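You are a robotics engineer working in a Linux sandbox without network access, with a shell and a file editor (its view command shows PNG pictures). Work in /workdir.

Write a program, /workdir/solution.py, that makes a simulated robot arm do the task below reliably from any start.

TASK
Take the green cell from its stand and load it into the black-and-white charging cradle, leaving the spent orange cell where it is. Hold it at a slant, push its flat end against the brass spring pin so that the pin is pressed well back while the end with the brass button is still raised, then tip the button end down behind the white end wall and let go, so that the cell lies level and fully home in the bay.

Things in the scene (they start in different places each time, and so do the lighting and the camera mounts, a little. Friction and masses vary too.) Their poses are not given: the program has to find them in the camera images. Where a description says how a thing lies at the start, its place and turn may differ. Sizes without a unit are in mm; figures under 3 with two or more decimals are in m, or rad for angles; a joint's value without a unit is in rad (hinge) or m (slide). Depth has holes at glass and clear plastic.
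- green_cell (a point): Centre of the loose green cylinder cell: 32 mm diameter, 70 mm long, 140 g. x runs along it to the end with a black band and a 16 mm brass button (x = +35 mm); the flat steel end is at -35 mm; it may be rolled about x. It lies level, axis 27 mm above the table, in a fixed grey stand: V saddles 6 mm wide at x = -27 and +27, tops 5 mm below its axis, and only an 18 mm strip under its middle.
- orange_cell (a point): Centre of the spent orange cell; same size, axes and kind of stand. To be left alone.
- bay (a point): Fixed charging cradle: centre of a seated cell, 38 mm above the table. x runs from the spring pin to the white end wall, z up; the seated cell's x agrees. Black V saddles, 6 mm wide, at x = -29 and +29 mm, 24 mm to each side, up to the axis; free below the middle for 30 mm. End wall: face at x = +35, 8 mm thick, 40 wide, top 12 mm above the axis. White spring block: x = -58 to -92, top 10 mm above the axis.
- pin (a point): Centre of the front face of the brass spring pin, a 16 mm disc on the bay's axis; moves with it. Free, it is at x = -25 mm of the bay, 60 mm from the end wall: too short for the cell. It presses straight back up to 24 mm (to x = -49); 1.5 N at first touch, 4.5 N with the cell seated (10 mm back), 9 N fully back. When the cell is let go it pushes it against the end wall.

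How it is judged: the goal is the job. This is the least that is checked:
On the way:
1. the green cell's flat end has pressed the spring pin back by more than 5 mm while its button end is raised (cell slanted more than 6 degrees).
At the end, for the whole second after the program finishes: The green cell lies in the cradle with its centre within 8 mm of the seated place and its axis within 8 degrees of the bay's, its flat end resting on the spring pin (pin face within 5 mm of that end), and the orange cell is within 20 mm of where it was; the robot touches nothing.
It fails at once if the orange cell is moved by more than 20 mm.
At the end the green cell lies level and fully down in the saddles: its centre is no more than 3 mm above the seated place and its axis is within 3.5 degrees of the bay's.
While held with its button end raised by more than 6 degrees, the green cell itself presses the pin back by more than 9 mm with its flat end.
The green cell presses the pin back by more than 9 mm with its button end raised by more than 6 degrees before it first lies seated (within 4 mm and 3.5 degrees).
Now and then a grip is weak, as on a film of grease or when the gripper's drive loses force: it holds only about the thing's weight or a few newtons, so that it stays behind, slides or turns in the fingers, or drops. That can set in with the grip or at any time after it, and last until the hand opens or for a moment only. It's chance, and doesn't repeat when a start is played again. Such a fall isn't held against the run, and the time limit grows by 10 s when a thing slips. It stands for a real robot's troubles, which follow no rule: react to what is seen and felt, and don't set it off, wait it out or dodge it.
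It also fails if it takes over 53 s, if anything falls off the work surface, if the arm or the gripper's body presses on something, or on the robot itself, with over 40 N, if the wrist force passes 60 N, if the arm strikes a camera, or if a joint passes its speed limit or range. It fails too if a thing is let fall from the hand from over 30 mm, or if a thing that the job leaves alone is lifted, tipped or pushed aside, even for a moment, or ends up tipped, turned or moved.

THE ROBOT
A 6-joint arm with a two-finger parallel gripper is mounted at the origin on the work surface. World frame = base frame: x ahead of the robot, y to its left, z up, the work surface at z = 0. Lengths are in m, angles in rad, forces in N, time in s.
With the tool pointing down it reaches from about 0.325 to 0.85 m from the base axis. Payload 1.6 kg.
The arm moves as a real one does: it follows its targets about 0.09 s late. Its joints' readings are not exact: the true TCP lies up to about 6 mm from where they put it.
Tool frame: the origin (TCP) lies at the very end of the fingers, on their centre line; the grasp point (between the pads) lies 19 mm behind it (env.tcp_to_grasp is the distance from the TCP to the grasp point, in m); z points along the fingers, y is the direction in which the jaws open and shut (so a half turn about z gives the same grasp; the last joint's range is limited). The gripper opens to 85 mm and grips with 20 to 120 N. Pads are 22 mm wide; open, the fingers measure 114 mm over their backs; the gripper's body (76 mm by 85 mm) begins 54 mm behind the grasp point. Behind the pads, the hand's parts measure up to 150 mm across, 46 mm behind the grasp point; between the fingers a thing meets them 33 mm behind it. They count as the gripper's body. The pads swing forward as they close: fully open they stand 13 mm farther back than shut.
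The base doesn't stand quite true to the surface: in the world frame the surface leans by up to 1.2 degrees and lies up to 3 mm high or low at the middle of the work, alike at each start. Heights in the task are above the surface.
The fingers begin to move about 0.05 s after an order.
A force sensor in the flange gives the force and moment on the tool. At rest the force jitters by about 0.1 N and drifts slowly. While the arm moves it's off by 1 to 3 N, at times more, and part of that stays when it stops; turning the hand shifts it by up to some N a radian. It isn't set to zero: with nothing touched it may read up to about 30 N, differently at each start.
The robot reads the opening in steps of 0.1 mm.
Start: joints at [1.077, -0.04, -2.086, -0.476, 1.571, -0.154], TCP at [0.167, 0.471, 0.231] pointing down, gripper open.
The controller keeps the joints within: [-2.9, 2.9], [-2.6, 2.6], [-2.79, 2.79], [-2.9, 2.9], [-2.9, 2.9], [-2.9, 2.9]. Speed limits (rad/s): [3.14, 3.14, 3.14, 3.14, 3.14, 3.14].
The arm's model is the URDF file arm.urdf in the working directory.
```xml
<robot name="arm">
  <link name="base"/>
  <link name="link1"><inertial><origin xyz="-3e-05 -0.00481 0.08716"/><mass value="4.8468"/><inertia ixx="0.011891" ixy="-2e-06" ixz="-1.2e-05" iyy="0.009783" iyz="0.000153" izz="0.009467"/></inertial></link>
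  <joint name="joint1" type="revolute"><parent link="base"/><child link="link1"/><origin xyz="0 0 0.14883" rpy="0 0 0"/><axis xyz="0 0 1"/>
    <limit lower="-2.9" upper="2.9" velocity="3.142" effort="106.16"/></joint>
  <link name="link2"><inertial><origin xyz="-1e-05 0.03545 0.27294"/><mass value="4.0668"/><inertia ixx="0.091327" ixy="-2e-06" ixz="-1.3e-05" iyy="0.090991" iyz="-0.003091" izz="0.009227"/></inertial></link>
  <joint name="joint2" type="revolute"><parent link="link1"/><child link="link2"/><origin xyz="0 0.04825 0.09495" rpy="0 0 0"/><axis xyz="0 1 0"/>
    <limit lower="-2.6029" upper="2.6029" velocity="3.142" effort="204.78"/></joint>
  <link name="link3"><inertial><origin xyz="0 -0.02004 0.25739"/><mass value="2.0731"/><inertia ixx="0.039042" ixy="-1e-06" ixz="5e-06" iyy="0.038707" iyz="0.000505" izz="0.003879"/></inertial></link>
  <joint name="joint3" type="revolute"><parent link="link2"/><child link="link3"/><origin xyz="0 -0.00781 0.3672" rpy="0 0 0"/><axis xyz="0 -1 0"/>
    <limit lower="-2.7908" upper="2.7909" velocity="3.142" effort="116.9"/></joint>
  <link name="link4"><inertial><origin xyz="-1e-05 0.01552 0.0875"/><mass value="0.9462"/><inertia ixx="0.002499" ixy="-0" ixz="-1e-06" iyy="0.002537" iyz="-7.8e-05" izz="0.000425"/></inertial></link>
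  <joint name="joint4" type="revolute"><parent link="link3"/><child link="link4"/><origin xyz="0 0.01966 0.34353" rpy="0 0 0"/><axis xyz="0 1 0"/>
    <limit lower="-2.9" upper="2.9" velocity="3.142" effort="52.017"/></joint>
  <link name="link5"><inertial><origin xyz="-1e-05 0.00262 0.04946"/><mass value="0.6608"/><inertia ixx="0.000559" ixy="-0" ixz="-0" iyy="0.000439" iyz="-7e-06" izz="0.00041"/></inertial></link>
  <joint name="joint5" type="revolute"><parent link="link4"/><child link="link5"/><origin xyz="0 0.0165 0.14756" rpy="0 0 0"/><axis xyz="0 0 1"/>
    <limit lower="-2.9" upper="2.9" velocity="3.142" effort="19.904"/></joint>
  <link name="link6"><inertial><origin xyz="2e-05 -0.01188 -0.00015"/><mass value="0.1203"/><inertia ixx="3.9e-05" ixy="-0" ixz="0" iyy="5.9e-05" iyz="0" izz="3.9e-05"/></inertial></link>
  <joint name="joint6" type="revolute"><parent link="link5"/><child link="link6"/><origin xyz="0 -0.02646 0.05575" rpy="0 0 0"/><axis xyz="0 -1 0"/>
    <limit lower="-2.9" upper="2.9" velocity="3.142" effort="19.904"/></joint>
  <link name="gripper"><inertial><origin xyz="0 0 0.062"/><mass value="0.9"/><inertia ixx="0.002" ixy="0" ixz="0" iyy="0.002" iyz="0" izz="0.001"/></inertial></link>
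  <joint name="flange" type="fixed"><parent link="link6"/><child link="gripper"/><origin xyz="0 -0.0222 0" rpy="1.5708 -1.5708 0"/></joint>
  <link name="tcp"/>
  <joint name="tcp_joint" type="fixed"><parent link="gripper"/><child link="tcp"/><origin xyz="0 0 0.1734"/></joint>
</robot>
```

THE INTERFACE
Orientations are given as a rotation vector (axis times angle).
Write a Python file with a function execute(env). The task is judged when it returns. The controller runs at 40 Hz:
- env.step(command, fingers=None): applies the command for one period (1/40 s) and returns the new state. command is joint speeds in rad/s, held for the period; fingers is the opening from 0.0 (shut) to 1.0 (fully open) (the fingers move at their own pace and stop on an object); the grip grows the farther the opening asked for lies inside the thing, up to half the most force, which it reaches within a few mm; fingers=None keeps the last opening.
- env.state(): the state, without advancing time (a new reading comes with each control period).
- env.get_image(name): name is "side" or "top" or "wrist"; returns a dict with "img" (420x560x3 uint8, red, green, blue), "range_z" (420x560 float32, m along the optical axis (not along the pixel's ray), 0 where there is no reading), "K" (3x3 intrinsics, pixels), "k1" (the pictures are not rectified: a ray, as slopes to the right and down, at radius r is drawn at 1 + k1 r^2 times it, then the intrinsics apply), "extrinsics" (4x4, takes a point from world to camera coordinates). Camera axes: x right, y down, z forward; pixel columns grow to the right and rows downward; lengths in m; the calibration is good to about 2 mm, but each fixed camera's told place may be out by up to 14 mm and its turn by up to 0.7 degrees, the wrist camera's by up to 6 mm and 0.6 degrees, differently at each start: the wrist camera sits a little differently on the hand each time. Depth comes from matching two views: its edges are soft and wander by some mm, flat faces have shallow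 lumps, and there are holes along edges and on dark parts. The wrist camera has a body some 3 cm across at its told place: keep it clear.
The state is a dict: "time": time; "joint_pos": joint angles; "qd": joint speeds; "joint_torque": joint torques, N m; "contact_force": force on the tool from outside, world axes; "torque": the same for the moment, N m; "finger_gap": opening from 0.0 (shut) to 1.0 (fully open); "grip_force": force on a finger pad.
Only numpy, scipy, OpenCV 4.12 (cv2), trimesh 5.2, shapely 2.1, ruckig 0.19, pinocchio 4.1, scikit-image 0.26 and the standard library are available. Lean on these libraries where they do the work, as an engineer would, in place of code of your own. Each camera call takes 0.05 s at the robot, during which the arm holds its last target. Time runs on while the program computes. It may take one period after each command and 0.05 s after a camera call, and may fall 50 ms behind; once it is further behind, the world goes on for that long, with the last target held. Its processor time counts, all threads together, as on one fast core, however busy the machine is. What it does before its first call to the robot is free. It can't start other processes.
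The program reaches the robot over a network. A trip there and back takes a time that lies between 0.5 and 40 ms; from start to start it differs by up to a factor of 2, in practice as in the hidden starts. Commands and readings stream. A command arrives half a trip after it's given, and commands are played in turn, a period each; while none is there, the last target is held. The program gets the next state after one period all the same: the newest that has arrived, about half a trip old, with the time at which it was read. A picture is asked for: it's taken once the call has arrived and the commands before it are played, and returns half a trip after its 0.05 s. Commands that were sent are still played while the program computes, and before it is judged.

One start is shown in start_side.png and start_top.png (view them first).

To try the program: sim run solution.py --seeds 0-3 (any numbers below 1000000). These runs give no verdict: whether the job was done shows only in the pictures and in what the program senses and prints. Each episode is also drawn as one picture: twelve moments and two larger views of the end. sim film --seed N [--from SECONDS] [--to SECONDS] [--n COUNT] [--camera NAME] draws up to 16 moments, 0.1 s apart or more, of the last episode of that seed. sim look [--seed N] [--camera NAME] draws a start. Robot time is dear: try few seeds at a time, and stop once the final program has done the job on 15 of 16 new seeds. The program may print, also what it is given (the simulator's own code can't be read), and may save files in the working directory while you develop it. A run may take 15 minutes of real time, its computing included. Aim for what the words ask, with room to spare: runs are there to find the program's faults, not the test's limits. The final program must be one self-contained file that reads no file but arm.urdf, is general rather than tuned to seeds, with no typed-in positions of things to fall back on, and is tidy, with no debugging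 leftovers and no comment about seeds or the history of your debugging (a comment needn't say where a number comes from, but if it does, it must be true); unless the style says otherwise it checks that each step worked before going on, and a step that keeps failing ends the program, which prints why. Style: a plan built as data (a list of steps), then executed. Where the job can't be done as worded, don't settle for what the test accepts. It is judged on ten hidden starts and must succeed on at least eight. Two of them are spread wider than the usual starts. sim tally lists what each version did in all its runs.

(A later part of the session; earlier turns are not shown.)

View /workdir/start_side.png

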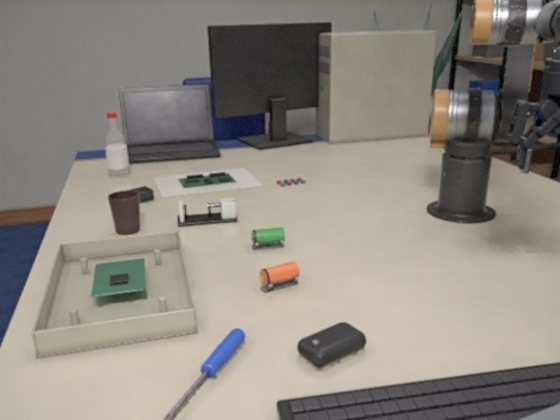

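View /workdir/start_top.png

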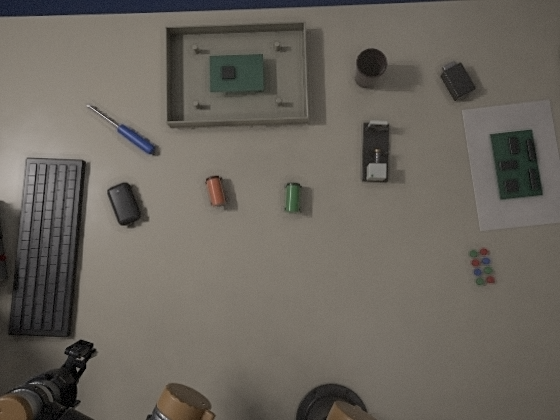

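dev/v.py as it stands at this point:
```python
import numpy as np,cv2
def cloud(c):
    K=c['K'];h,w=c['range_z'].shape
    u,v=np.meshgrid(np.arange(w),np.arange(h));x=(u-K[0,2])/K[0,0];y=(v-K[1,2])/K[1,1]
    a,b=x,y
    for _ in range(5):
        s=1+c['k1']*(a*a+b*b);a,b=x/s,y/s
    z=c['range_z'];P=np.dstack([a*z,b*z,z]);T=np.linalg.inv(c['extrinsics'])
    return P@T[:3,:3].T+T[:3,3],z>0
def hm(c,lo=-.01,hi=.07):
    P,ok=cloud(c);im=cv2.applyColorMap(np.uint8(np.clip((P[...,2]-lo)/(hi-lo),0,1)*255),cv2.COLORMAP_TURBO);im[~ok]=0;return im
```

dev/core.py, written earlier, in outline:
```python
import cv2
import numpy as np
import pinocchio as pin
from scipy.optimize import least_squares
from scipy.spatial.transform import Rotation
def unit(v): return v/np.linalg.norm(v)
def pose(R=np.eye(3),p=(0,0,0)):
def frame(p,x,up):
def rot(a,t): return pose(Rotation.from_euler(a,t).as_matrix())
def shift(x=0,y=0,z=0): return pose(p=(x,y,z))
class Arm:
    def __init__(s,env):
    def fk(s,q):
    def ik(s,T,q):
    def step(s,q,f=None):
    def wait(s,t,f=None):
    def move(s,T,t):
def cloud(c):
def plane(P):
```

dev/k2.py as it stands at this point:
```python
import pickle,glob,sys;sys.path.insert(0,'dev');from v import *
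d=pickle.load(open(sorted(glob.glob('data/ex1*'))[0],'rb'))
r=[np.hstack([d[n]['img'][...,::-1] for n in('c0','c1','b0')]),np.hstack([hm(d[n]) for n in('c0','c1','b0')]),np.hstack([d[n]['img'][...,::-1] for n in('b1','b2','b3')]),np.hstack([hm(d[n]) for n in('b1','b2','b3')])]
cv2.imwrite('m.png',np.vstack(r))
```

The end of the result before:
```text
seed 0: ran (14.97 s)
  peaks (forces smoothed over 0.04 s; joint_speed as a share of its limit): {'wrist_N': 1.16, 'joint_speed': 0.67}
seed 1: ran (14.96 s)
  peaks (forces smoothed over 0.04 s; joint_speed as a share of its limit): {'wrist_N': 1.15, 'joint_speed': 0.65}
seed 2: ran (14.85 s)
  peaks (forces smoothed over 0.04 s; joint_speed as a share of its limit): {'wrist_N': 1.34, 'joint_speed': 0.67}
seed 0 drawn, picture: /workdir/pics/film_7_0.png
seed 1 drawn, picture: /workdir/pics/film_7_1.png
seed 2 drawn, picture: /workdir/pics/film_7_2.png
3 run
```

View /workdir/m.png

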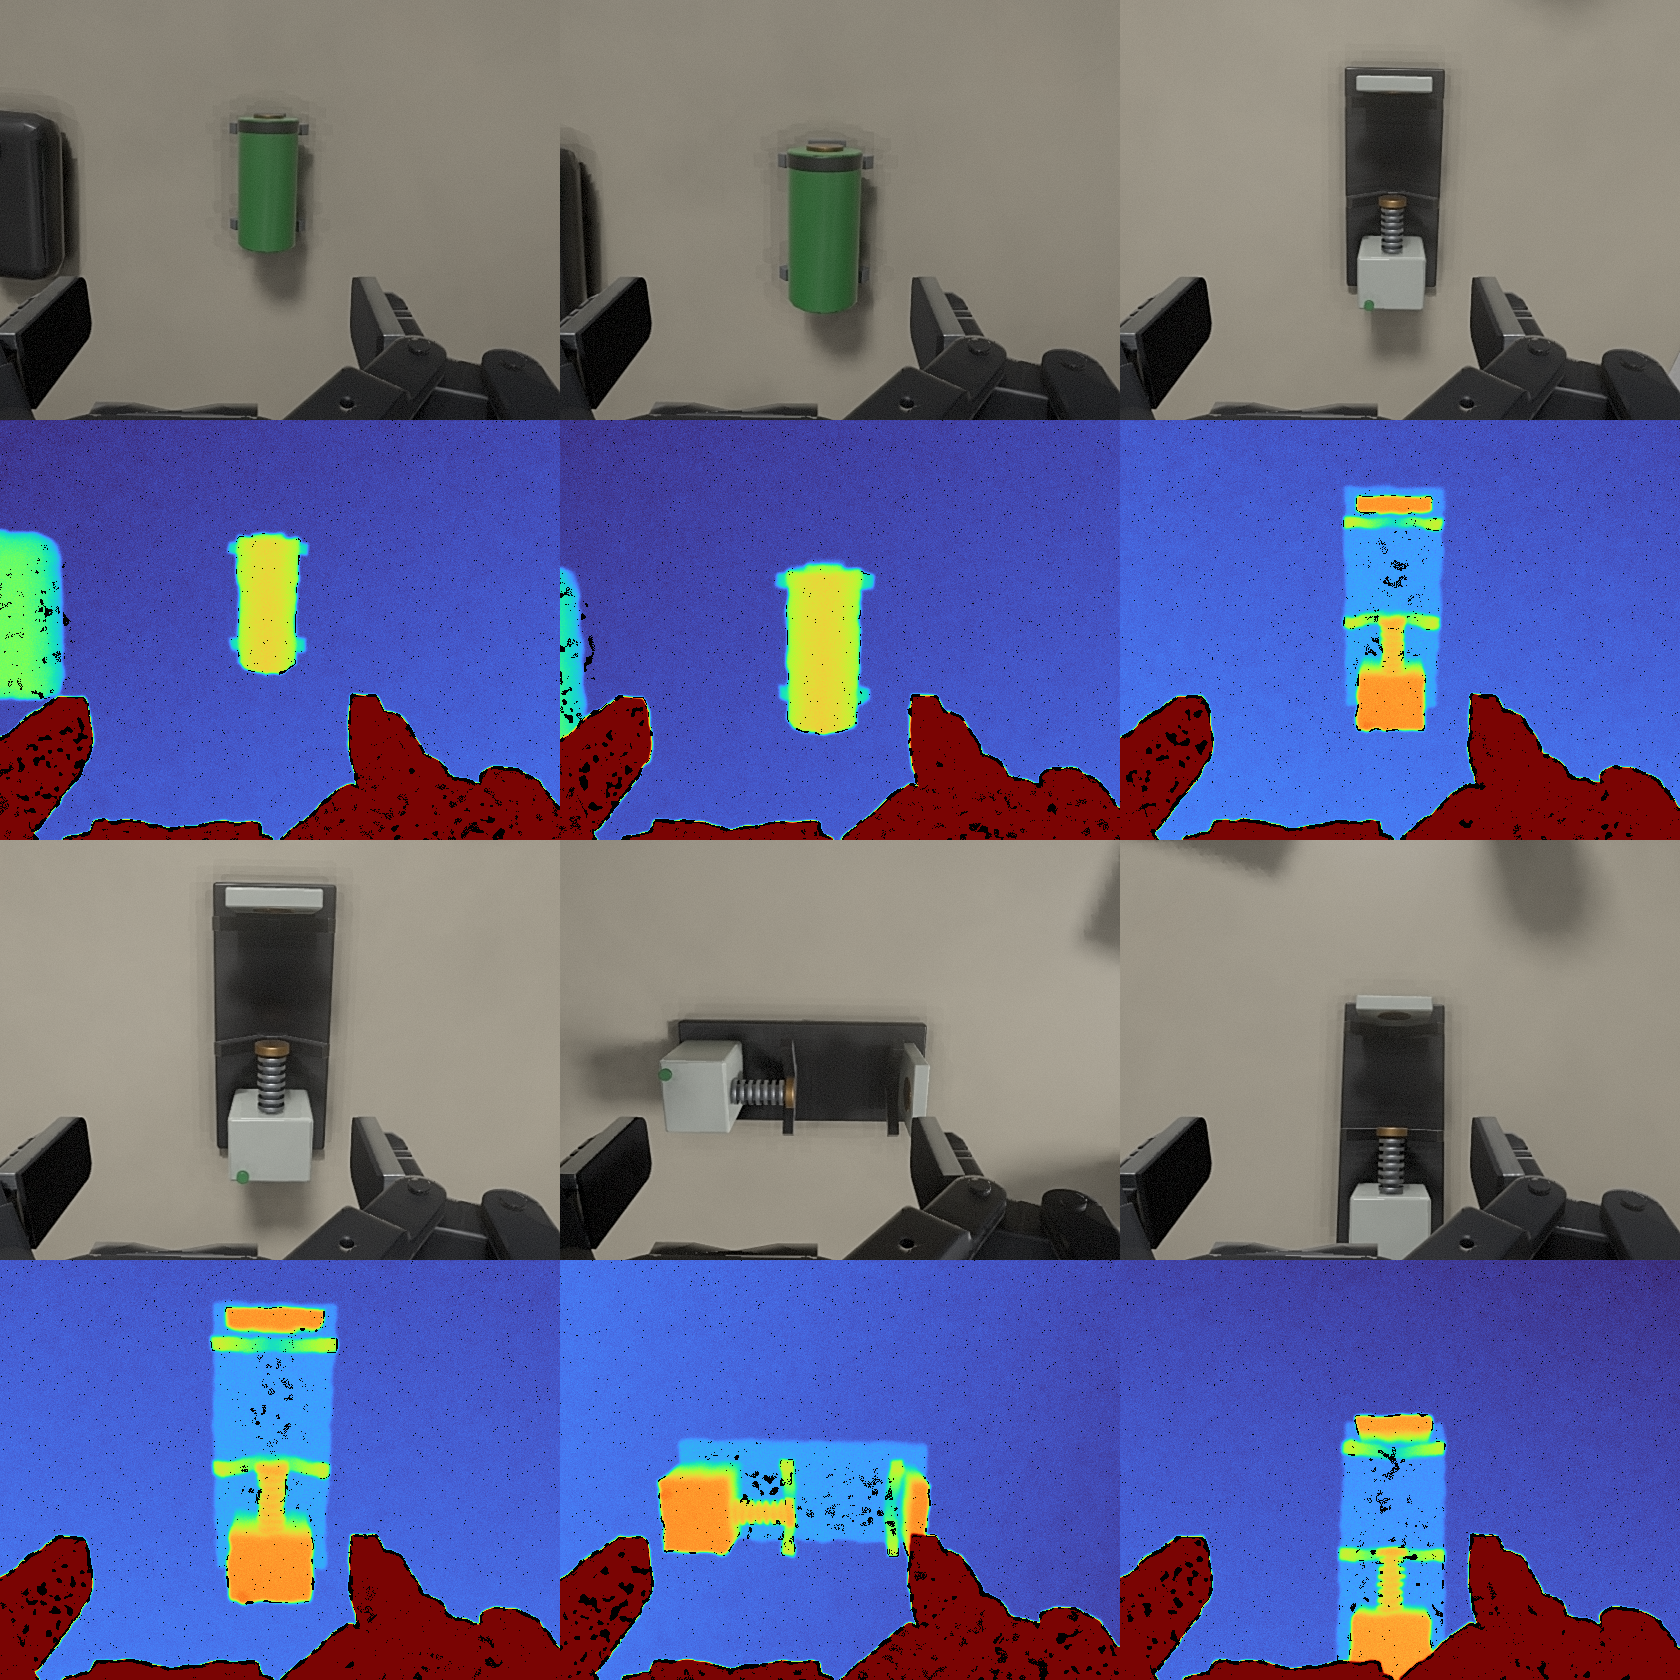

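```bash
cd /workdir; cat > dev/k2.py <<'E'
import pickle,glob,sys;sys.path.insert(0,'dev');from v import *
from core import *
np.set_printoptions(precision=4,suppress=True,linewidth=160)
D=[pickle.load(open(p,'rb')) for p in sorted(glob.glob('data/ex1*'))]
d=D[0]
z=lambda im,x,y:cv2.resize(im[y:y+210,x:x+280,::-1],None,fx=2,fy=2,interpolation=cv2.INTER_CUBIC)
r=[np.hstack([d[n]['img'][...,::-1] for n in('f0.5','f0.38','f0')]),np.hstack([z(e['c1']['img'],130,120) for e in D]),np.hstack([e['b1']['img'][...,::-1] for e in D])]
cv2.imwrite('m.png',np.vstack(r))
class E:
    def state(s):return {'joint_pos':np.zeros(6)}
a=Arm(E())
for d in D:
    for n in('c0','c1','b0','b1','b2','b3','f0.5','f0.38','f0'):
        c=d[n];P,ok=cloud(c);pl=plane(P[::4,::4][ok[::4,::4]]);T=a.fk(c['st']['joint_pos']);p=T[:3,3]
        print(n,pl,'z@tcp %.4f'%(pl@[p[0],p[1],1]),'err',(p-a.fk(c['qc'])[:3,3])*1e3,c['st']['contact_force'],c['st']['finger_gap'],(np.linalg.inv(T)@np.linalg.inv(c['extrinsics']))[:3,3])
for q,s in D[0]['log'][::6]:print('%.2f'%s['time'],(s['joint_pos']-q),s['contact_force'],s['torque'],'%.3f'%s['finger_gap'],'%.1f'%s['grip_force'])
E
python3 dev/k2.py
```

View /workdir/m.png

```text
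c0 [-0.0165 -0.0061  0.0073] z@tcp -0.0034 err [ 2.463  -0.5709  2.6421] [-5.3111 -8.0696 -3.7425] 1.0003278688524588 [ 0.0642  0.0162 -0.1425]
c1 [-0.0165 -0.0061  0.0074] z@tcp -0.0034 err [ 3.146  -0.9794  2.7816] [-5.2781 -8.2207 -3.8327] 1.0003278688524588 [ 0.0642  0.0162 -0.1425]
b0 [-0.0178 -0.0014  0.008 ] z@tcp -0.0009 err [ 1.3157 -1.8446  2.5077] [-3.8926 -8.934  -3.4699] 1.0003278688524588 [ 0.0642  0.0162 -0.1426]
b1 [-0.0176 -0.0011  0.008 ] z@tcp -0.0007 err [ 1.7749 -1.5725  2.4805] [-3.4256 -9.5935 -3.5864] 1.0003278688524588 [ 0.0642  0.0162 -0.1425]
b2 [-0.015  -0.0065  0.0063] z@tcp -0.0009 err [ 1.3515 -1.6633  2.0421] [ 3.3019 -5.3135 -3.5889] 1.0003278688524588 [ 0.0642  0.0161 -0.1423]
b3 [-0.0182  0.0005  0.0074] z@tcp -0.0021 err [ 1.6184 -1.6252  2.7327] [-4.3456 -9.8066 -5.4007] 1.0003278688524588 [ 0.0643  0.0161 -0.1426]
f0.5 [-0.018   0.0006  0.0073] z@tcp -0.0021 err [ 1.3064 -1.6628  2.2993] [-3.8576 -9.9605 -5.3218] 0.5001639344262294 [ 0.0642  0.0162 -0.1425]
f0.38 [-0.0183  0.0005  0.0075] z@tcp -0.0021 err [ 1.3109 -1.6679  2.2893] [ -4.2449 -10.0314  -5.0544] 0.3797540983606557 [ 0.0642  0.0162 -0.1425]
f0 [-0.0181  0.0003  0.0073] z@tcp -0.0021 err [ 1.2992 -1.667   2.2818] [-3.992  -9.8084 -5.0753] 0.0 [ 0.0642  0.0162 -0.1425]
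c0 [-0.0177 -0.0011  0.0063] z@tcp -0.0030 err [ 2.2807 -0.2589  2.6267] [ 10.7026   4.3007 -15.3842] 1.0003278688524588 [ 0.0642  0.0162 -0.1425]
c1 [-0.0178 -0.001   0.0065] z@tcp -0.0030 err [ 3.2217 -0.9916  2.783 ] [ 10.7564   4.0336 -14.6606] 1.0003278688524588 [ 0.0643  0.0163 -0.1425]
b0 [-0.0131  0.0068  0.0074] z@tcp -0.0001 err [ 1.1804 -1.7741  2.4803] [ 10.8597  -0.7658 -15.206 ] 1.0003278688524588 [ 0.0642  0.0162 -0.1425]
b1 [-0.0134  0.0071  0.0077] z@tcp 0.0001 err [ 1.5995 -1.7569  2.4571] [ 11.2249  -1.0633 -14.5744] 1.0003278688524588 [ 0.0642  0.0161 -0.1425]
b2 [-0.0225 -0.001   0.0112] z@tcp -0.0000 err [ 1.1331 -1.78    2.0034] [  4.5026   8.7556 -14.7774] 1.0003278688524588 [ 0.0641  0.0161 -0.1423]
b3 [-0.0127  0.0068  0.0058] z@tcp -0.0017 err [ 1.3949 -1.6968  2.8035] [ 10.8163  -0.7236 -11.2373] 1.0003278688524588 [ 0.0643  0.0162 -0.1426]
f0.5 [-0.0127  0.0069  0.0058] z@tcp -0.0017 err [ 1.125  -1.5986  2.3824] [ 10.8861  -0.9088 -11.7427] 0.5001639344262294 [ 0.0642  0.0162 -0.1425]
f0.38 [-0.0124  0.0066  0.0055] z@tcp -0.0017 err [ 1.1459 -1.6202  2.4   ] [ 10.7262  -0.8491 -11.4568] 0.3797540983606557 [ 0.0642  0.0162 -0.1425]
f0 [-0.0124  0.0066  0.0055] z@tcp -0.0017 err [ 1.1213 -1.6064  2.3863] [ 10.9838  -0.7477 -11.659 ] 0.0 [ 0.0642  0.0162 -0.1425]
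c0 [-0.0162 -0.0117  0.0068] z@tcp -0.0039 err [ 2.3568 -0.5846  2.4178] [ -3.2559  -3.945  -12.6803] 1.0003278688524588 [ 0.0642  0.0162 -0.1425]
c1 [-0.0164 -0.0115  0.0069] z@tcp -0.0039 err [ 2.8553 -0.7115  2.4869] [ -2.8777  -4.3575 -12.4937] 1.0003278688524588 [ 0.0642  0.0162 -0.1425]
b0 [-0.0154 -0.0069  0.0048] z@tcp -0.0030 err [ 1.0876 -1.9022  2.7278] [ -3.062   -3.966  -12.6586] 1.0003278688524588 [ 0.0642  0.0162 -0.1425]
b1 [-0.0156 -0.0059  0.005 ] z@tcp -0.0029 err [ 1.5014 -1.83    2.7285] [ -3.4669  -4.3415 -12.251 ] 1.0003278688524588 [ 0.0642  0.0162 -0.1425]
b2 [-0.0095 -0.0035  0.002 ] z@tcp -0.0030 err [ 0.9639 -1.8409  1.7357] [ -0.2489  -3.5604 -12.917 ] 1.0003278688524588 [ 0.0641  0.0161 -0.1423]
b3 [-0.0144 -0.0032  0.0031] z@tcp -0.0049 err [ 1.3127 -1.8156  3.2449] [ -3.1066  -4.4426 -12.9946] 1.0003278688524588 [ 0.0643  0.0162 -0.1427]
f0.5 [-0.014  -0.003   0.0028] z@tcp -0.0050 err [ 1.0547 -1.7175  2.702 ] [ -2.778  -4.764 -12.918] 0.5001639344262294 [ 0.0642  0.0162 -0.1425]
f0.38 [-0.0139 -0.0031  0.0028] z@tcp -0.0050 err [ 1.0573 -1.7172  2.7111] [ -2.805   -4.4709 -12.8001] 0.3797540983606557 [ 0.0642  0.0162 -0.1425]
f0 [-0.0139 -0.0032  0.0027] z@tcp -0.0050 err [ 1.0806 -1.703   2.7476] [ -3.1485  -4.5372 -12.6451] 0.0 [ 0.0642  0.0162 -0.1425]
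0.16 [-0.      0.      0.      0.0001  0.     -0.    ] [ 1.2532 -8.3665 -3.8484] [-0.0945  0.0328 -0.097 ] 1.000 0.0
0.31 [ 0.0054 -0.0017  0.0015  0.0033  0.0001 -0.0047] [ 0.8782 -8.1271 -3.7396] [-0.0815  0.0556 -0.099 ] 1.000 0.0
0.46 [ 0.0206 -0.0087  0.0076  0.011  -0.0001 -0.017 ] [ 0.1655 -8.3325 -3.3818] [-0.079   0.0653 -0.091 ] 1.000 0.0
0.61 [ 0.0395 -0.0186  0.01    0.0223 -0.0008 -0.0341] [ 0.4634 -7.9311 -4.0772] [-0.0658  0.0791 -0.1115] 1.000 0.0
0.76 [ 0.0567 -0.033   0.0065  0.0336 -0.0007 -0.0527] [-0.4393 -8.0137 -5.0788] [-0.0884  0.0951 -0.1204] 1.000 0.0
0.91 [ 0.0669 -0.0502 -0.0046  0.0401 -0.0008 -0.0693] [-0.8875 -7.8035 -3.9003] [-0.0544  0.0709 -0.1216] 1.000 0.0
1.06 [ 0.0676 -0.0643 -0.0233  0.0393 -0.0009 -0.081 ] [ -2.9423 -10.0732  -3.0944] [-0.0675  0.0819 -0.1439] 1.000 0.0
1.21 [ 0.0598 -0.0698 -0.0378  0.0304 -0.0009 -0.0845] [-2.3646 -9.2383 -4.9955] [-0.0644  0.0757 -0.1547] 1.000 0.0
1.36 [ 0.0452 -0.0645 -0.0448  0.0182 -0.0009 -0.0774] [-3.0695 -8.9752 -3.35  ] [-0.0445  0.0782 -0.1514] 1.000 0.0
1.51 [ 0.0291 -0.0504 -0.041   0.0079 -0.0046 -0.0607] [-4.2087 -8.8077 -3.6602] [-0.0423  0.0597 -0.1665] 1.000 0.0
1.66 [ 0.0145 -0.0316 -0.0282  0.0018 -0.0044 -0.0376] [-4.7216 -7.9075 -4.8627] [-0.0427  0.0595 -0.1583] 1.000 0.0
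1.81 [ 0.003  -0.0136 -0.012  -0.0008 -0.0044 -0.0149] [-5.4175 -7.8635 -3.7821] [-0.0373  0.0673 -0.1666] 1.000 0.0
1.96 [-0.0018 -0.0034 -0.0006 -0.0019 -0.0038 -0.0016] [-5.0863 -8.7174 -3.6126] [-0.0307  0.0741 -0.1581] 1.000 0.0
2.11 [-0.0019 -0.0021  0.0016 -0.0022 -0.0028  0.0002] [-5.5009 -7.9857 -3.9281] [-0.0153  0.0999 -0.1698] 1.000 0.0
2.34 [-0.0019 -0.002   0.0022 -0.0022 -0.0021  0.0002] [-5.8149 -8.3045 -3.8868] [-0.0182  0.0883 -0.155 ] 1.000 0.0
2.49 [-0.0013 -0.0086  0.0026  0.0045 -0.0019  0.0009] [-5.6599 -7.9985 -3.6914] [-0.0184  0.1048 -0.1793] 1.000 0.0
2.64 [ 0.0015 -0.0228  0.0031  0.0183 -0.0018  0.0028] [-5.197  -8.0678 -2.9651] [-0.0239  0.0906 -0.1624] 1.000 0.0
2.79 [ 0.0043 -0.029   0.0018  0.0239  0.0018  0.0028] [-5.6654 -7.9758 -3.1449] [-0.0131  0.1048 -0.1511] 1.000 0.0
2.94 [ 0.002  -0.0212  0.0002  0.0163  0.0009  0.0019] [-6.1454 -8.41   -3.6458] [-0.023   0.0977 -0.1656] 1.000 0.0
3.09 [-0.0018 -0.0066  0.0014  0.0028 -0.0003  0.0006] [-5.6308 -7.8795 -4.4181] [-0.0226  0.0979 -0.1569] 1.000 0.0
3.24 [-0.0027 -0.002   0.0024 -0.0021 -0.004   0.0001] [-5.3965 -7.9129 -3.6477] [-0.0159  0.1015 -0.1587] 1.000 0.0
3.39 [-0.0028 -0.0019  0.0025 -0.0024 -0.0033  0.0001] [-5.4679 -8.1202 -3.7666] [-0.0226  0.0926 -0.15  ] 1.000 0.0
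3.62 [-0.0023  0.0072  0.001  -0.013  -0.0023  0.    ] [-5.0633 -7.8948 -4.0355] [-0.022   0.1019 -0.1583] 1.000 0.0
3.77 [-0.0018  0.0388 -0.0069 -0.0482 -0.002   0.    ] [-5.4777 -7.5085 -5.9949] [-0.0205  0.1169 -0.1451] 1.000 0.0
3.92 [-0.0014  0.0392 -0.0111 -0.0556 -0.002   0.    ] [-6.1085 -7.8435 -4.8   ] [-0.0169  0.1025 -0.1556] 1.000 0.0
4.07 [-0.0008  0.0114 -0.0019 -0.0221 -0.002   0.    ] [-4.802  -7.5349 -3.0087] [-0.0185  0.0923 -0.1667] 1.000 0.0
4.22 [ 0.0028  0.0016  0.005  -0.0031  0.0015  0.0029] [-5.4228 -8.7762 -4.2611] [-0.0121  0.1024 -0.1645] 1.000 0.0
4.37 [0.0146 0.0111 0.0233 0.0057 0.0016 0.0206] [-5.338  -7.741  -3.4274] [ 0.0355  0.0924 -0.1623] 1.000 0.0
4.52 [0.0323 0.0258 0.0447 0.0129 0.0003 0.0499] [-4.6277 -7.2053 -3.6338] [ 0.0311  0.1096 -0.1603] 1.000 0.0
4.67 [0.0546 0.039  0.0626 0.0175 0.0003 0.0838] [-4.4529 -7.9539 -4.5714] [ 0.0278  0.1013 -0.1366] 1.000 0.0
4.82 [0.077  0.045  0.0678 0.0166 0.0003 0.1153] [-4.9744 -7.7275 -4.2274] [ 0.0207  0.1023 -0.1636] 1.000 0.0
4.97 [0.0945 0.041  0.0581 0.0109 0.0003 0.1377] [-5.0518 -9.7767 -3.483 ] [-0.009   0.0885 -0.157 ] 1.000 0.0
5.12 [0.1011 0.0279 0.038  0.0036 0.0001 0.1446] [-4.305  -8.914  -3.7131] [-0.0317  0.0908 -0.1592] 1.000 0.0
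5.27 [ 0.0909  0.0114  0.0161 -0.0019 -0.0037  0.1329] [ -3.8638 -13.5414  -4.945 ] [-0.4665  0.1147 -0.1585] 1.000 0.0
5.42 [ 0.0706 -0.0014  0.0007 -0.0067 -0.0036  0.1045] [-3.7033 -9.9997 -4.9485] [-0.084   0.0895 -0.1499] 1.000 0.0
5.57 [ 0.0442 -0.0081 -0.0079 -0.007  -0.0037  0.0672] [-2.0174 -9.184  -2.9636] [-0.0888  0.1042 -0.159 ] 1.000 0.0
5.72 [ 0.0186 -0.0086 -0.0055 -0.0057 -0.0037  0.0304] [-4.0512 -9.8634 -4.5534] [-0.0865  0.096  -0.1563] 1.000 0.0
5.87 [ 0.0015 -0.0054 -0.0008 -0.0037 -0.0037  0.0054] [-3.17   -9.5809 -3.7459] [-0.0713  0.0859 -0.1501] 1.000 0.0
6.02 [-0.0016 -0.0033  0.0013 -0.0027 -0.003  -0.0007] [-3.7027 -8.5896 -3.9194] [-0.0448  0.0837 -0.1488] 1.000 0.0
6.17 [-0.0017 -0.0024  0.0019 -0.0025 -0.0024 -0.0007] [-3.8863 -9.1897 -3.8242] [-0.0435  0.0979 -0.1506] 1.000 0.0
6.40 [-0.0013 -0.0047  0.0047  0.003  -0.0019 -0.0004] [-4.033  -8.9088 -3.4309] [-0.0435  0.0958 -0.1475] 1.000 0.0
6.55 [ 0.0011 -0.0177  0.0174  0.0263 -0.0018  0.002 ] [-3.0195 -8.479  -2.7449] [-0.0413  0.0788 -0.1457] 1.000 0.0
6.70 [ 0.0038 -0.029   0.0223  0.0437 -0.0017  0.0033] [ -4.3361 -10.3484  -2.9338] [-0.0298  0.0792 -0.1438] 1.000 0.0
6.85 [ 0.0036 -0.0275  0.0183  0.0394 -0.0017  0.003 ] [-3.4177 -8.6112 -4.2581] [-0.0402  0.0937 -0.1428] 1.000 0.0
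7.00 [ 0.0007 -0.0126  0.0091  0.0162 -0.0017  0.0014] [-3.1379 -9.3607 -3.8441] [-0.0394  0.085  -0.1576] 1.000 0.0
7.15 [-0.0007 -0.0025  0.0035 -0.0002 -0.0017  0.0002] [-3.5138 -9.3888 -3.5693] [-0.0387  0.0915 -0.1501] 1.000 0.0
7.30 [-0.0009 -0.002   0.0029 -0.0021 -0.0018  0.0001] [-3.6836 -9.6027 -3.8583] [-0.0468  0.0884 -0.1561] 1.000 0.0
7.53 [-0.0011 -0.0019  0.0025 -0.0024 -0.0016  0.0022] [-3.7653 -9.3785 -3.7581] [-0.0503  0.0874 -0.1602] 1.000 0.0
7.67 [-0.0019 -0.0012  0.0004 -0.0052 -0.0016  0.0385] [-3.2305 -9.7725 -3.5293] [-0.0489  0.0842 -0.1487] 1.000 0.0
7.83 [-0.0042  0.0009 -0.0052 -0.0107 -0.0016  0.1078] [-3.4774 -8.6726 -2.8843] [-0.057   0.0949 -0.1502] 1.000 0.0
7.97 [-0.0061  0.0036 -0.0085 -0.0146 -0.0016  0.1777] [-1.5574 -9.2494 -3.3197] [-0.0647  0.0822 -0.1467] 1.000 0.0
8.12 [-0.0068  0.0043 -0.0104 -0.0171 -0.0016  0.2219] [ 0.0921 -9.303  -3.9053] [-0.0846  0.0787 -0.1239] 1.000 0.0
8.28 [-0.0068  0.0041 -0.0108 -0.0173 -0.0016  0.226 ] [ 0.0955 -8.8336 -3.622 ] [-0.0991  0.041  -0.1098] 1.000 0.0
8.43 [-0.0063  0.0035 -0.0093 -0.0153 -0.0016  0.1916] [ 1.9809 -7.8616 -3.8191] [-0.0932  0.0271 -0.0688] 1.000 0.0
8.57 [-0.0053  0.0026 -0.0064 -0.0116 -0.0016  0.1273] [ 3.2208 -6.5383 -4.3939] [-0.098  -0.0031 -0.0649] 1.000 0.0
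8.72 [-0.0041  0.0019 -0.0031 -0.0076 -0.0016  0.055 ] [ 3.3114 -5.5973 -4.2074] [-0.084  -0.0111 -0.043 ] 1.000 0.0
8.88 [-0.0033  0.0013 -0.0008 -0.0047 -0.0016  0.008 ] [ 2.9165 -5.5555 -3.5689] [-0.0817 -0.0203 -0.0454] 1.000 0.0
9.03 [-0.0024 -0.0001  0.0009 -0.0033 -0.0016  0.0003] [ 3.1998 -5.5469 -4.1006] [-0.0987 -0.0173 -0.044 ] 1.000 0.0
9.26 [-0.0014 -0.0014  0.0019 -0.0026 -0.0016 -0.0001] [ 3.2076 -5.3738 -3.5094] [-0.0867 -0.0055 -0.0445] 1.000 0.0
9.41 [ 0.0017 -0.0013  0.0036 -0.0004 -0.0078 -0.0202] [ 3.1463 -5.185  -3.7305] [-0.0906 -0.009  -0.0483] 1.000 0.0
9.56 [ 0.0128 -0.0007  0.0115  0.0098 -0.025  -0.074 ] [ 3.7664 -5.3135 -3.1609] [-0.0911 -0.012  -0.0486] 1.000 0.0
9.71 [ 0.0212 -0.0016  0.0228  0.0307 -0.0437 -0.139 ] [ 3.1627 -5.9141 -3.2335] [-0.1047  0.0207 -0.0535] 1.000 0.0
9.86 [ 0.0251 -0.0077  0.0374  0.0661 -0.053  -0.1926] [ 2.5325 -7.9621 -3.9251] [-0.1499  0.0694 -0.0693] 1.000 0.0
10.01 [ 0.021  -0.0211  0.0474  0.1031 -0.0468 -0.2192] [ 1.1951 -8.6594 -3.6603] [-0.1467  0.1302 -0.1028] 1.000 0.0
10.16 [ 0.0118 -0.0329  0.0442  0.1182 -0.0289 -0.2069] [ -1.3511 -10.309   -3.6502] [-0.1545  0.2203 -0.136 ] 1.000 0.0
10.31 [ 0.0043 -0.0339  0.031   0.0971 -0.0113 -0.1566] [ -1.9225 -10.4336  -4.6391] [-0.1156  0.2957 -0.1483] 1.000 0.0
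10.46 [ 0.0008 -0.0224  0.017   0.0524 -0.0029 -0.082 ] [-3.652  -9.6015 -4.6997] [-0.0881  0.314  -0.1578] 1.000 0.0
10.61 [ 0.0005 -0.0091  0.0078  0.0123 -0.0016 -0.018 ] [-3.8922 -9.6338 -5.7286] [-0.0613  0.3547 -0.1727] 1.000 0.0
10.76 [ 0.0002 -0.0043  0.0045 -0.0002 -0.0016 -0.0002] [-4.6604 -9.8382 -5.5544] [-0.0651  0.338  -0.1651] 1.000 0.0
10.91 [-0.0005 -0.0029  0.0034 -0.0016 -0.0016  0.0006] [-3.9435 -9.6894 -5.1699] [-0.0554  0.3498 -0.1713] 1.000 0.0
11.13 [-0.0011 -0.0022  0.0027 -0.002  -0.0017  0.0006] [-4.1752 -9.5644 -5.0172] [-0.0738  0.3422 -0.1658] 0.935 0.0
11.28 [-0.0011 -0.0019  0.0025 -0.0021 -0.0016  0.0006] [-3.9679 -9.9182 -5.212 ] [-0.0621  0.3533 -0.1684] 0.692 0.0
11.43 [-0.0012 -0.0018  0.0025 -0.0022 -0.0017  0.0006] [-4.4358 -9.6263 -5.277 ] [-0.0669  0.3473 -0.1666] 0.500 0.0
11.58 [-0.0012 -0.0018  0.0024 -0.0022 -0.0016  0.0006] [-3.7294 -9.8836 -5.1896] [-0.0589  0.3442 -0.1617] 0.500 0.0
11.73 [-0.0012 -0.0018  0.0024 -0.0022 -0.0016  0.0003] [-4.1013 -9.8278 -5.5159] [-0.0587  0.3576 -0.1727] 0.500 0.0
11.97 [-0.0012 -0.0018  0.0024 -0.0023 -0.0016  0.0001] [-4.0459 -9.9978 -5.2727] [-0.0618  0.3416 -0.1766] 0.500 0.0
12.12 [-0.0012 -0.0018  0.0024 -0.0023 -0.0016  0.    ] [-4.1445 -9.9584 -5.1765] [-0.0641  0.3516 -0.1563] 0.380 0.0
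12.27 [-0.0012 -0.0018  0.0024 -0.0023 -0.0016  0.    ] [-4.0915 -9.9406 -5.4734] [-0.0737  0.3498 -0.1754] 0.380 0.0
12.42 [-0.0012 -0.0018  0.0024 -0.0023 -0.0016  0.    ] [ -4.0835 -10.24    -5.1118] [-0.0653  0.3369 -0.1792] 0.380 0.0
12.57 [-0.0012 -0.0018  0.0024 -0.0023 -0.0016  0.    ] [-4.0432 -9.9964 -5.1701] [-0.0708  0.3433 -0.1733] 0.380 0.0
12.79 [-0.0012 -0.0018  0.0024 -0.0023 -0.0016  0.    ] [-4.1734 -9.6862 -5.1174] [-0.0671  0.3366 -0.1754] 0.380 0.0
12.94 [-0.0012 -0.0018  0.0024 -0.0023 -0.0016  0.    ] [-4.0993 -9.9999 -5.24  ] [-0.0719  0.3592 -0.1655] 0.224 0.0
13.09 [-0.0012 -0.0018  0.0024 -0.0023 -0.0016 -0.    ] [-3.9552 -9.7508 -5.3665] [-0.0782  0.3471 -0.1704] 0.001 0.0
13.24 [-0.0012 -0.0018  0.0024 -0.0023 -0.0016  0.    ] [ -4.1958 -10.1997  -5.0156] [-0.064   0.3516 -0.1682] 0.000 0.0
13.39 [-0.0012 -0.0018  0.0024 -0.0023 -0.0016 -0.    ] [-4.149  -9.8297 -5.2156] [-0.067   0.3435 -0.1589] 0.000 0.0
13.54 [-0.0012 -0.0018  0.0024 -0.0023 -0.0016  0.    ] [-4.106  -9.8445 -5.1419] [-0.0639  0.3409 -0.1649] 0.000 0.0
```

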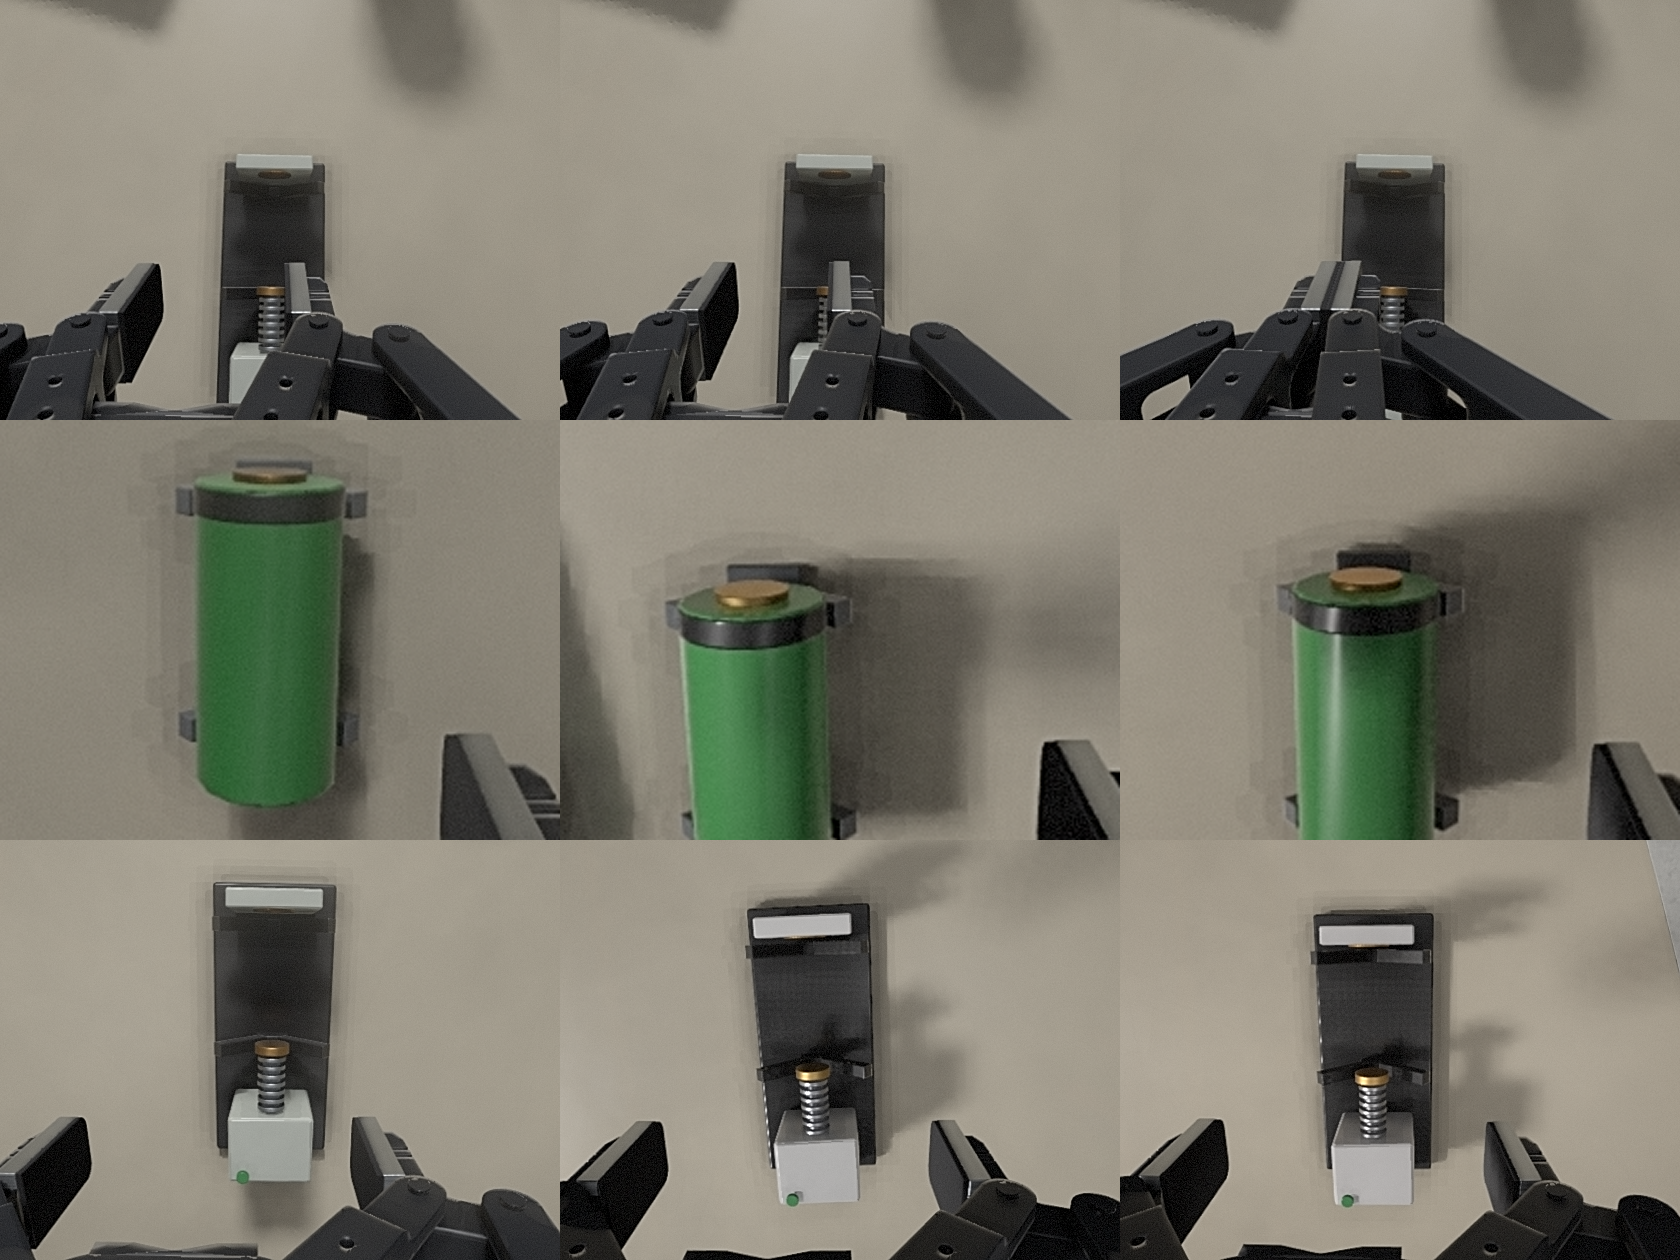

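```bash
cd /workdir; cat > dev/k4.py <<'E'
import pickle,glob,sys;sys.path.insert(0,'dev');from v import *
from core import *
np.set_printoptions(precision=2,suppress=True,linewidth=160)
D=[pickle.load(open(p,'rb')) for p in sorted(glob.glob('data/ex1*'))]
class E:
    def state(s):return {'joint_pos':np.zeros(6)}
a=Arm(E());ims=[]
def bay(c,B):
    P,ok=cloud(c);pl=plane(P[::4,::4][ok[::4,::4]]);n=unit(np.r_[-pl[:2],1]);H=(P[...,2]-P[...,:2]@pl[:2]-pl[2])
    hsv=cv2.cvtColor(cv2.GaussianBlur(c['img'],(3,3),0),cv2.COLOR_RGB2HSV)
    L=(P-B[:3,3])@B[:3,:3];out=[]
    for x0,h in((.039,.05),(-.075,.048)):
        m=ok&(abs(L[...,0]-x0)<.035)&(abs(L[...,1])<.04)&(abs(H-h)<.004)&(hsv[...,1]<50)&(hsv[...,2]>110)
        m=cv2.morphologyEx(np.uint8(m),cv2.MORPH_CLOSE,np.ones((3,3)));m=cv2.morphologyEx(m,cv2.MORPH_OPEN,np.ones((5,5)))
        k,lab,st,_=cv2.connectedComponentsWithStats(m);m=(lab==1+st[1:,4].argmax())&ok
        o=np.linalg.inv(c['extrinsics'])[:3,3];ho=o[2]-o[:2]@pl[:2]-pl[2]
        hh=np.median(H[m]);p=o+(P[m]-o)*((ho-hh)/(ho-H[m]))[:,None]
        l=(p-B[:3,3])@B[:3,:3];r=cv2.minAreaRect(np.float32(l[:,:2]*1e3))
        out.append((np.array(r[0]),np.array(sorted(r[1])),hh*1e3,l.mean(0)*1e3,np.median(hsv[m],0)))
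    return out
for d in D:
    for n in('b0','b1','b2','b3'):
        o=bay(d[n],d['B']);print(n,*['%s %s %.1f %s %s|'%x for x in o],'%.1f'%np.linalg.norm(o[0][0]-o[1][0]))
    row=[]
    for n in('c0','f0.38','f0'):
        c=d[n];T=a.fk(c['st']['joint_pos']);P,ok=cloud(c);L=((P-T[:3,3])@T[:3,:3])[ok]*1e3;L=L[L[:,2]<10]
        im=np.full((300,600,3),255,np.uint8);m=L[:,2]>-45
        for (i,j,ox) in((1,2,220),(0,2,520)):
            u=np.int32(L[m,i]*3.5+ox);v=np.int32(L[m,j]*5+250);k=(u>=0)&(u<600)&(v<300);im[v[k],u[k]]=0
            im[:,ox]=(0,0,255)
        im[250]=(0,0,255);im[:,520+38]=im[:,520-38]=(255,0,0);im[185]=(255,0,0)
        row.append(im)
    ims.append(np.hstack(row))
z=[cv2.resize(np.hstack([d['c0']['img'][260:350,40:130],d['c0']['img'][260:350,335:395]])[...,::-1],(600,360),interpolation=cv2.INTER_CUBIC) for d in D]
cv2.imwrite('m.png',np.vstack(ims+[np.hstack(z)]))
E
python3 dev/k4.py
```

View /workdir/m.png

```text
b0 [ 37.03 -15.78] [ 6.61 37.18] 49.5 [ 36.89 -15.66   9.42] [ 43.  11. 158.]| [-75.   -13.29] [34.27 38.1 ] 47.7 [-74.77 -13.77   9.51] [ 45.  10. 154.]| 112.1
b1 [ 37.15 -16.71] [ 7.09 38.25] 49.5 [ 37.23 -16.23   9.45] [ 43.  11. 168.]| [-74.92 -13.74] [33.69 38.41] 47.7 [-74.2  -14.09   9.56] [ 47.  11. 163.]| 112.1
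b2 [ 36.94 -16.11] [ 7.17 26.66] 49.6 [ 36.77 -15.92   9.84] [ 43.  11. 161.]| [-75.19 -19.51] [34.17 39.01] 47.6 [-74.87 -19.36   9.67] [ 45.  10. 153.]| 112.2
b3 [ 37.37 -15.53] [ 7.42 37.87] 49.5 [ 37.06 -16.32   8.34] [ 43.  11. 160.]| [-73.89 -14.12] [30.67 37.42] 47.7 [-71.2  -14.25   8.34] [ 45.  10. 150.]| 111.3
b0 [26.95 -0.84] [ 7.4  37.57] 49.8 [27.07 -0.62 10.82] [ 15.   3. 168.]| [-85.77  -6.2 ] [32.34 37.88] 47.7 [-84.96  -6.6   10.42] [ 15.   3. 164.]| 112.8
b1 [27.03 -1.65] [ 7.95 38.42] 49.9 [27.29 -1.69 11.01] [ 15.   3. 182.]| [-85.16  -6.61] [32.48 38.67] 47.8 [-84.35  -7.11  10.58] [ 15.   3. 176.]| 112.3
b2 [32.89 -3.67] [ 8.34 40.35] 49.6 [32.74 -2.73 10.59] [ 15.   4. 170.]| [-79.7   -8.47] [32.68 40.21] 47.7 [-79.13  -7.94  11.01] [ 15.   3. 165.]| 112.7
b3 [26.44 -1.28] [ 8.29 39.22] 49.7 [26.41 -1.5   9.39] [ 15.   3. 171.]| [-76.76  -5.84] [14.16 37.74] 47.8 [-76.49  -6.06   8.94] [ 15.   3. 159.]| 103.3
b0 [23.47 -3.73] [ 6.33 36.44] 49.3 [23.6  -4.15  7.7 ] [ 10.   6. 160.]| [-89.21  -4.37] [32.18 38.05] 47.6 [-88.38  -5.04   7.43] [ 10.   6. 166.]| 112.7
b1 [23.12 -3.9 ] [ 6.97 37.01] 49.5 [23.2  -4.31  7.76] [ 12.   6. 174.]| [-88.94  -4.59] [32.71 37.89] 47.6 [-88.16  -5.08   7.4 ] [ 10.   6. 179.]| 112.1
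b2 [29.77 -5.97] [ 6.95 39.36] 49.4 [29.7  -5.49  8.02] [ 12.   6. 167.]| [-82.29  -6.81] [32.54 40.07] 47.6 [-81.8   -6.64   7.09] [ 10.   6. 168.]| 112.1
b3 [23.49 -2.64] [ 7.98 38.03] 49.3 [23.65 -2.61  5.86] [ 12.   6. 162.]| [-79.53  -3.88] [14.79 38.49] 47.6 [-77.46  -4.59   5.4 ] [ 10.   6. 161.]| 103.0
```

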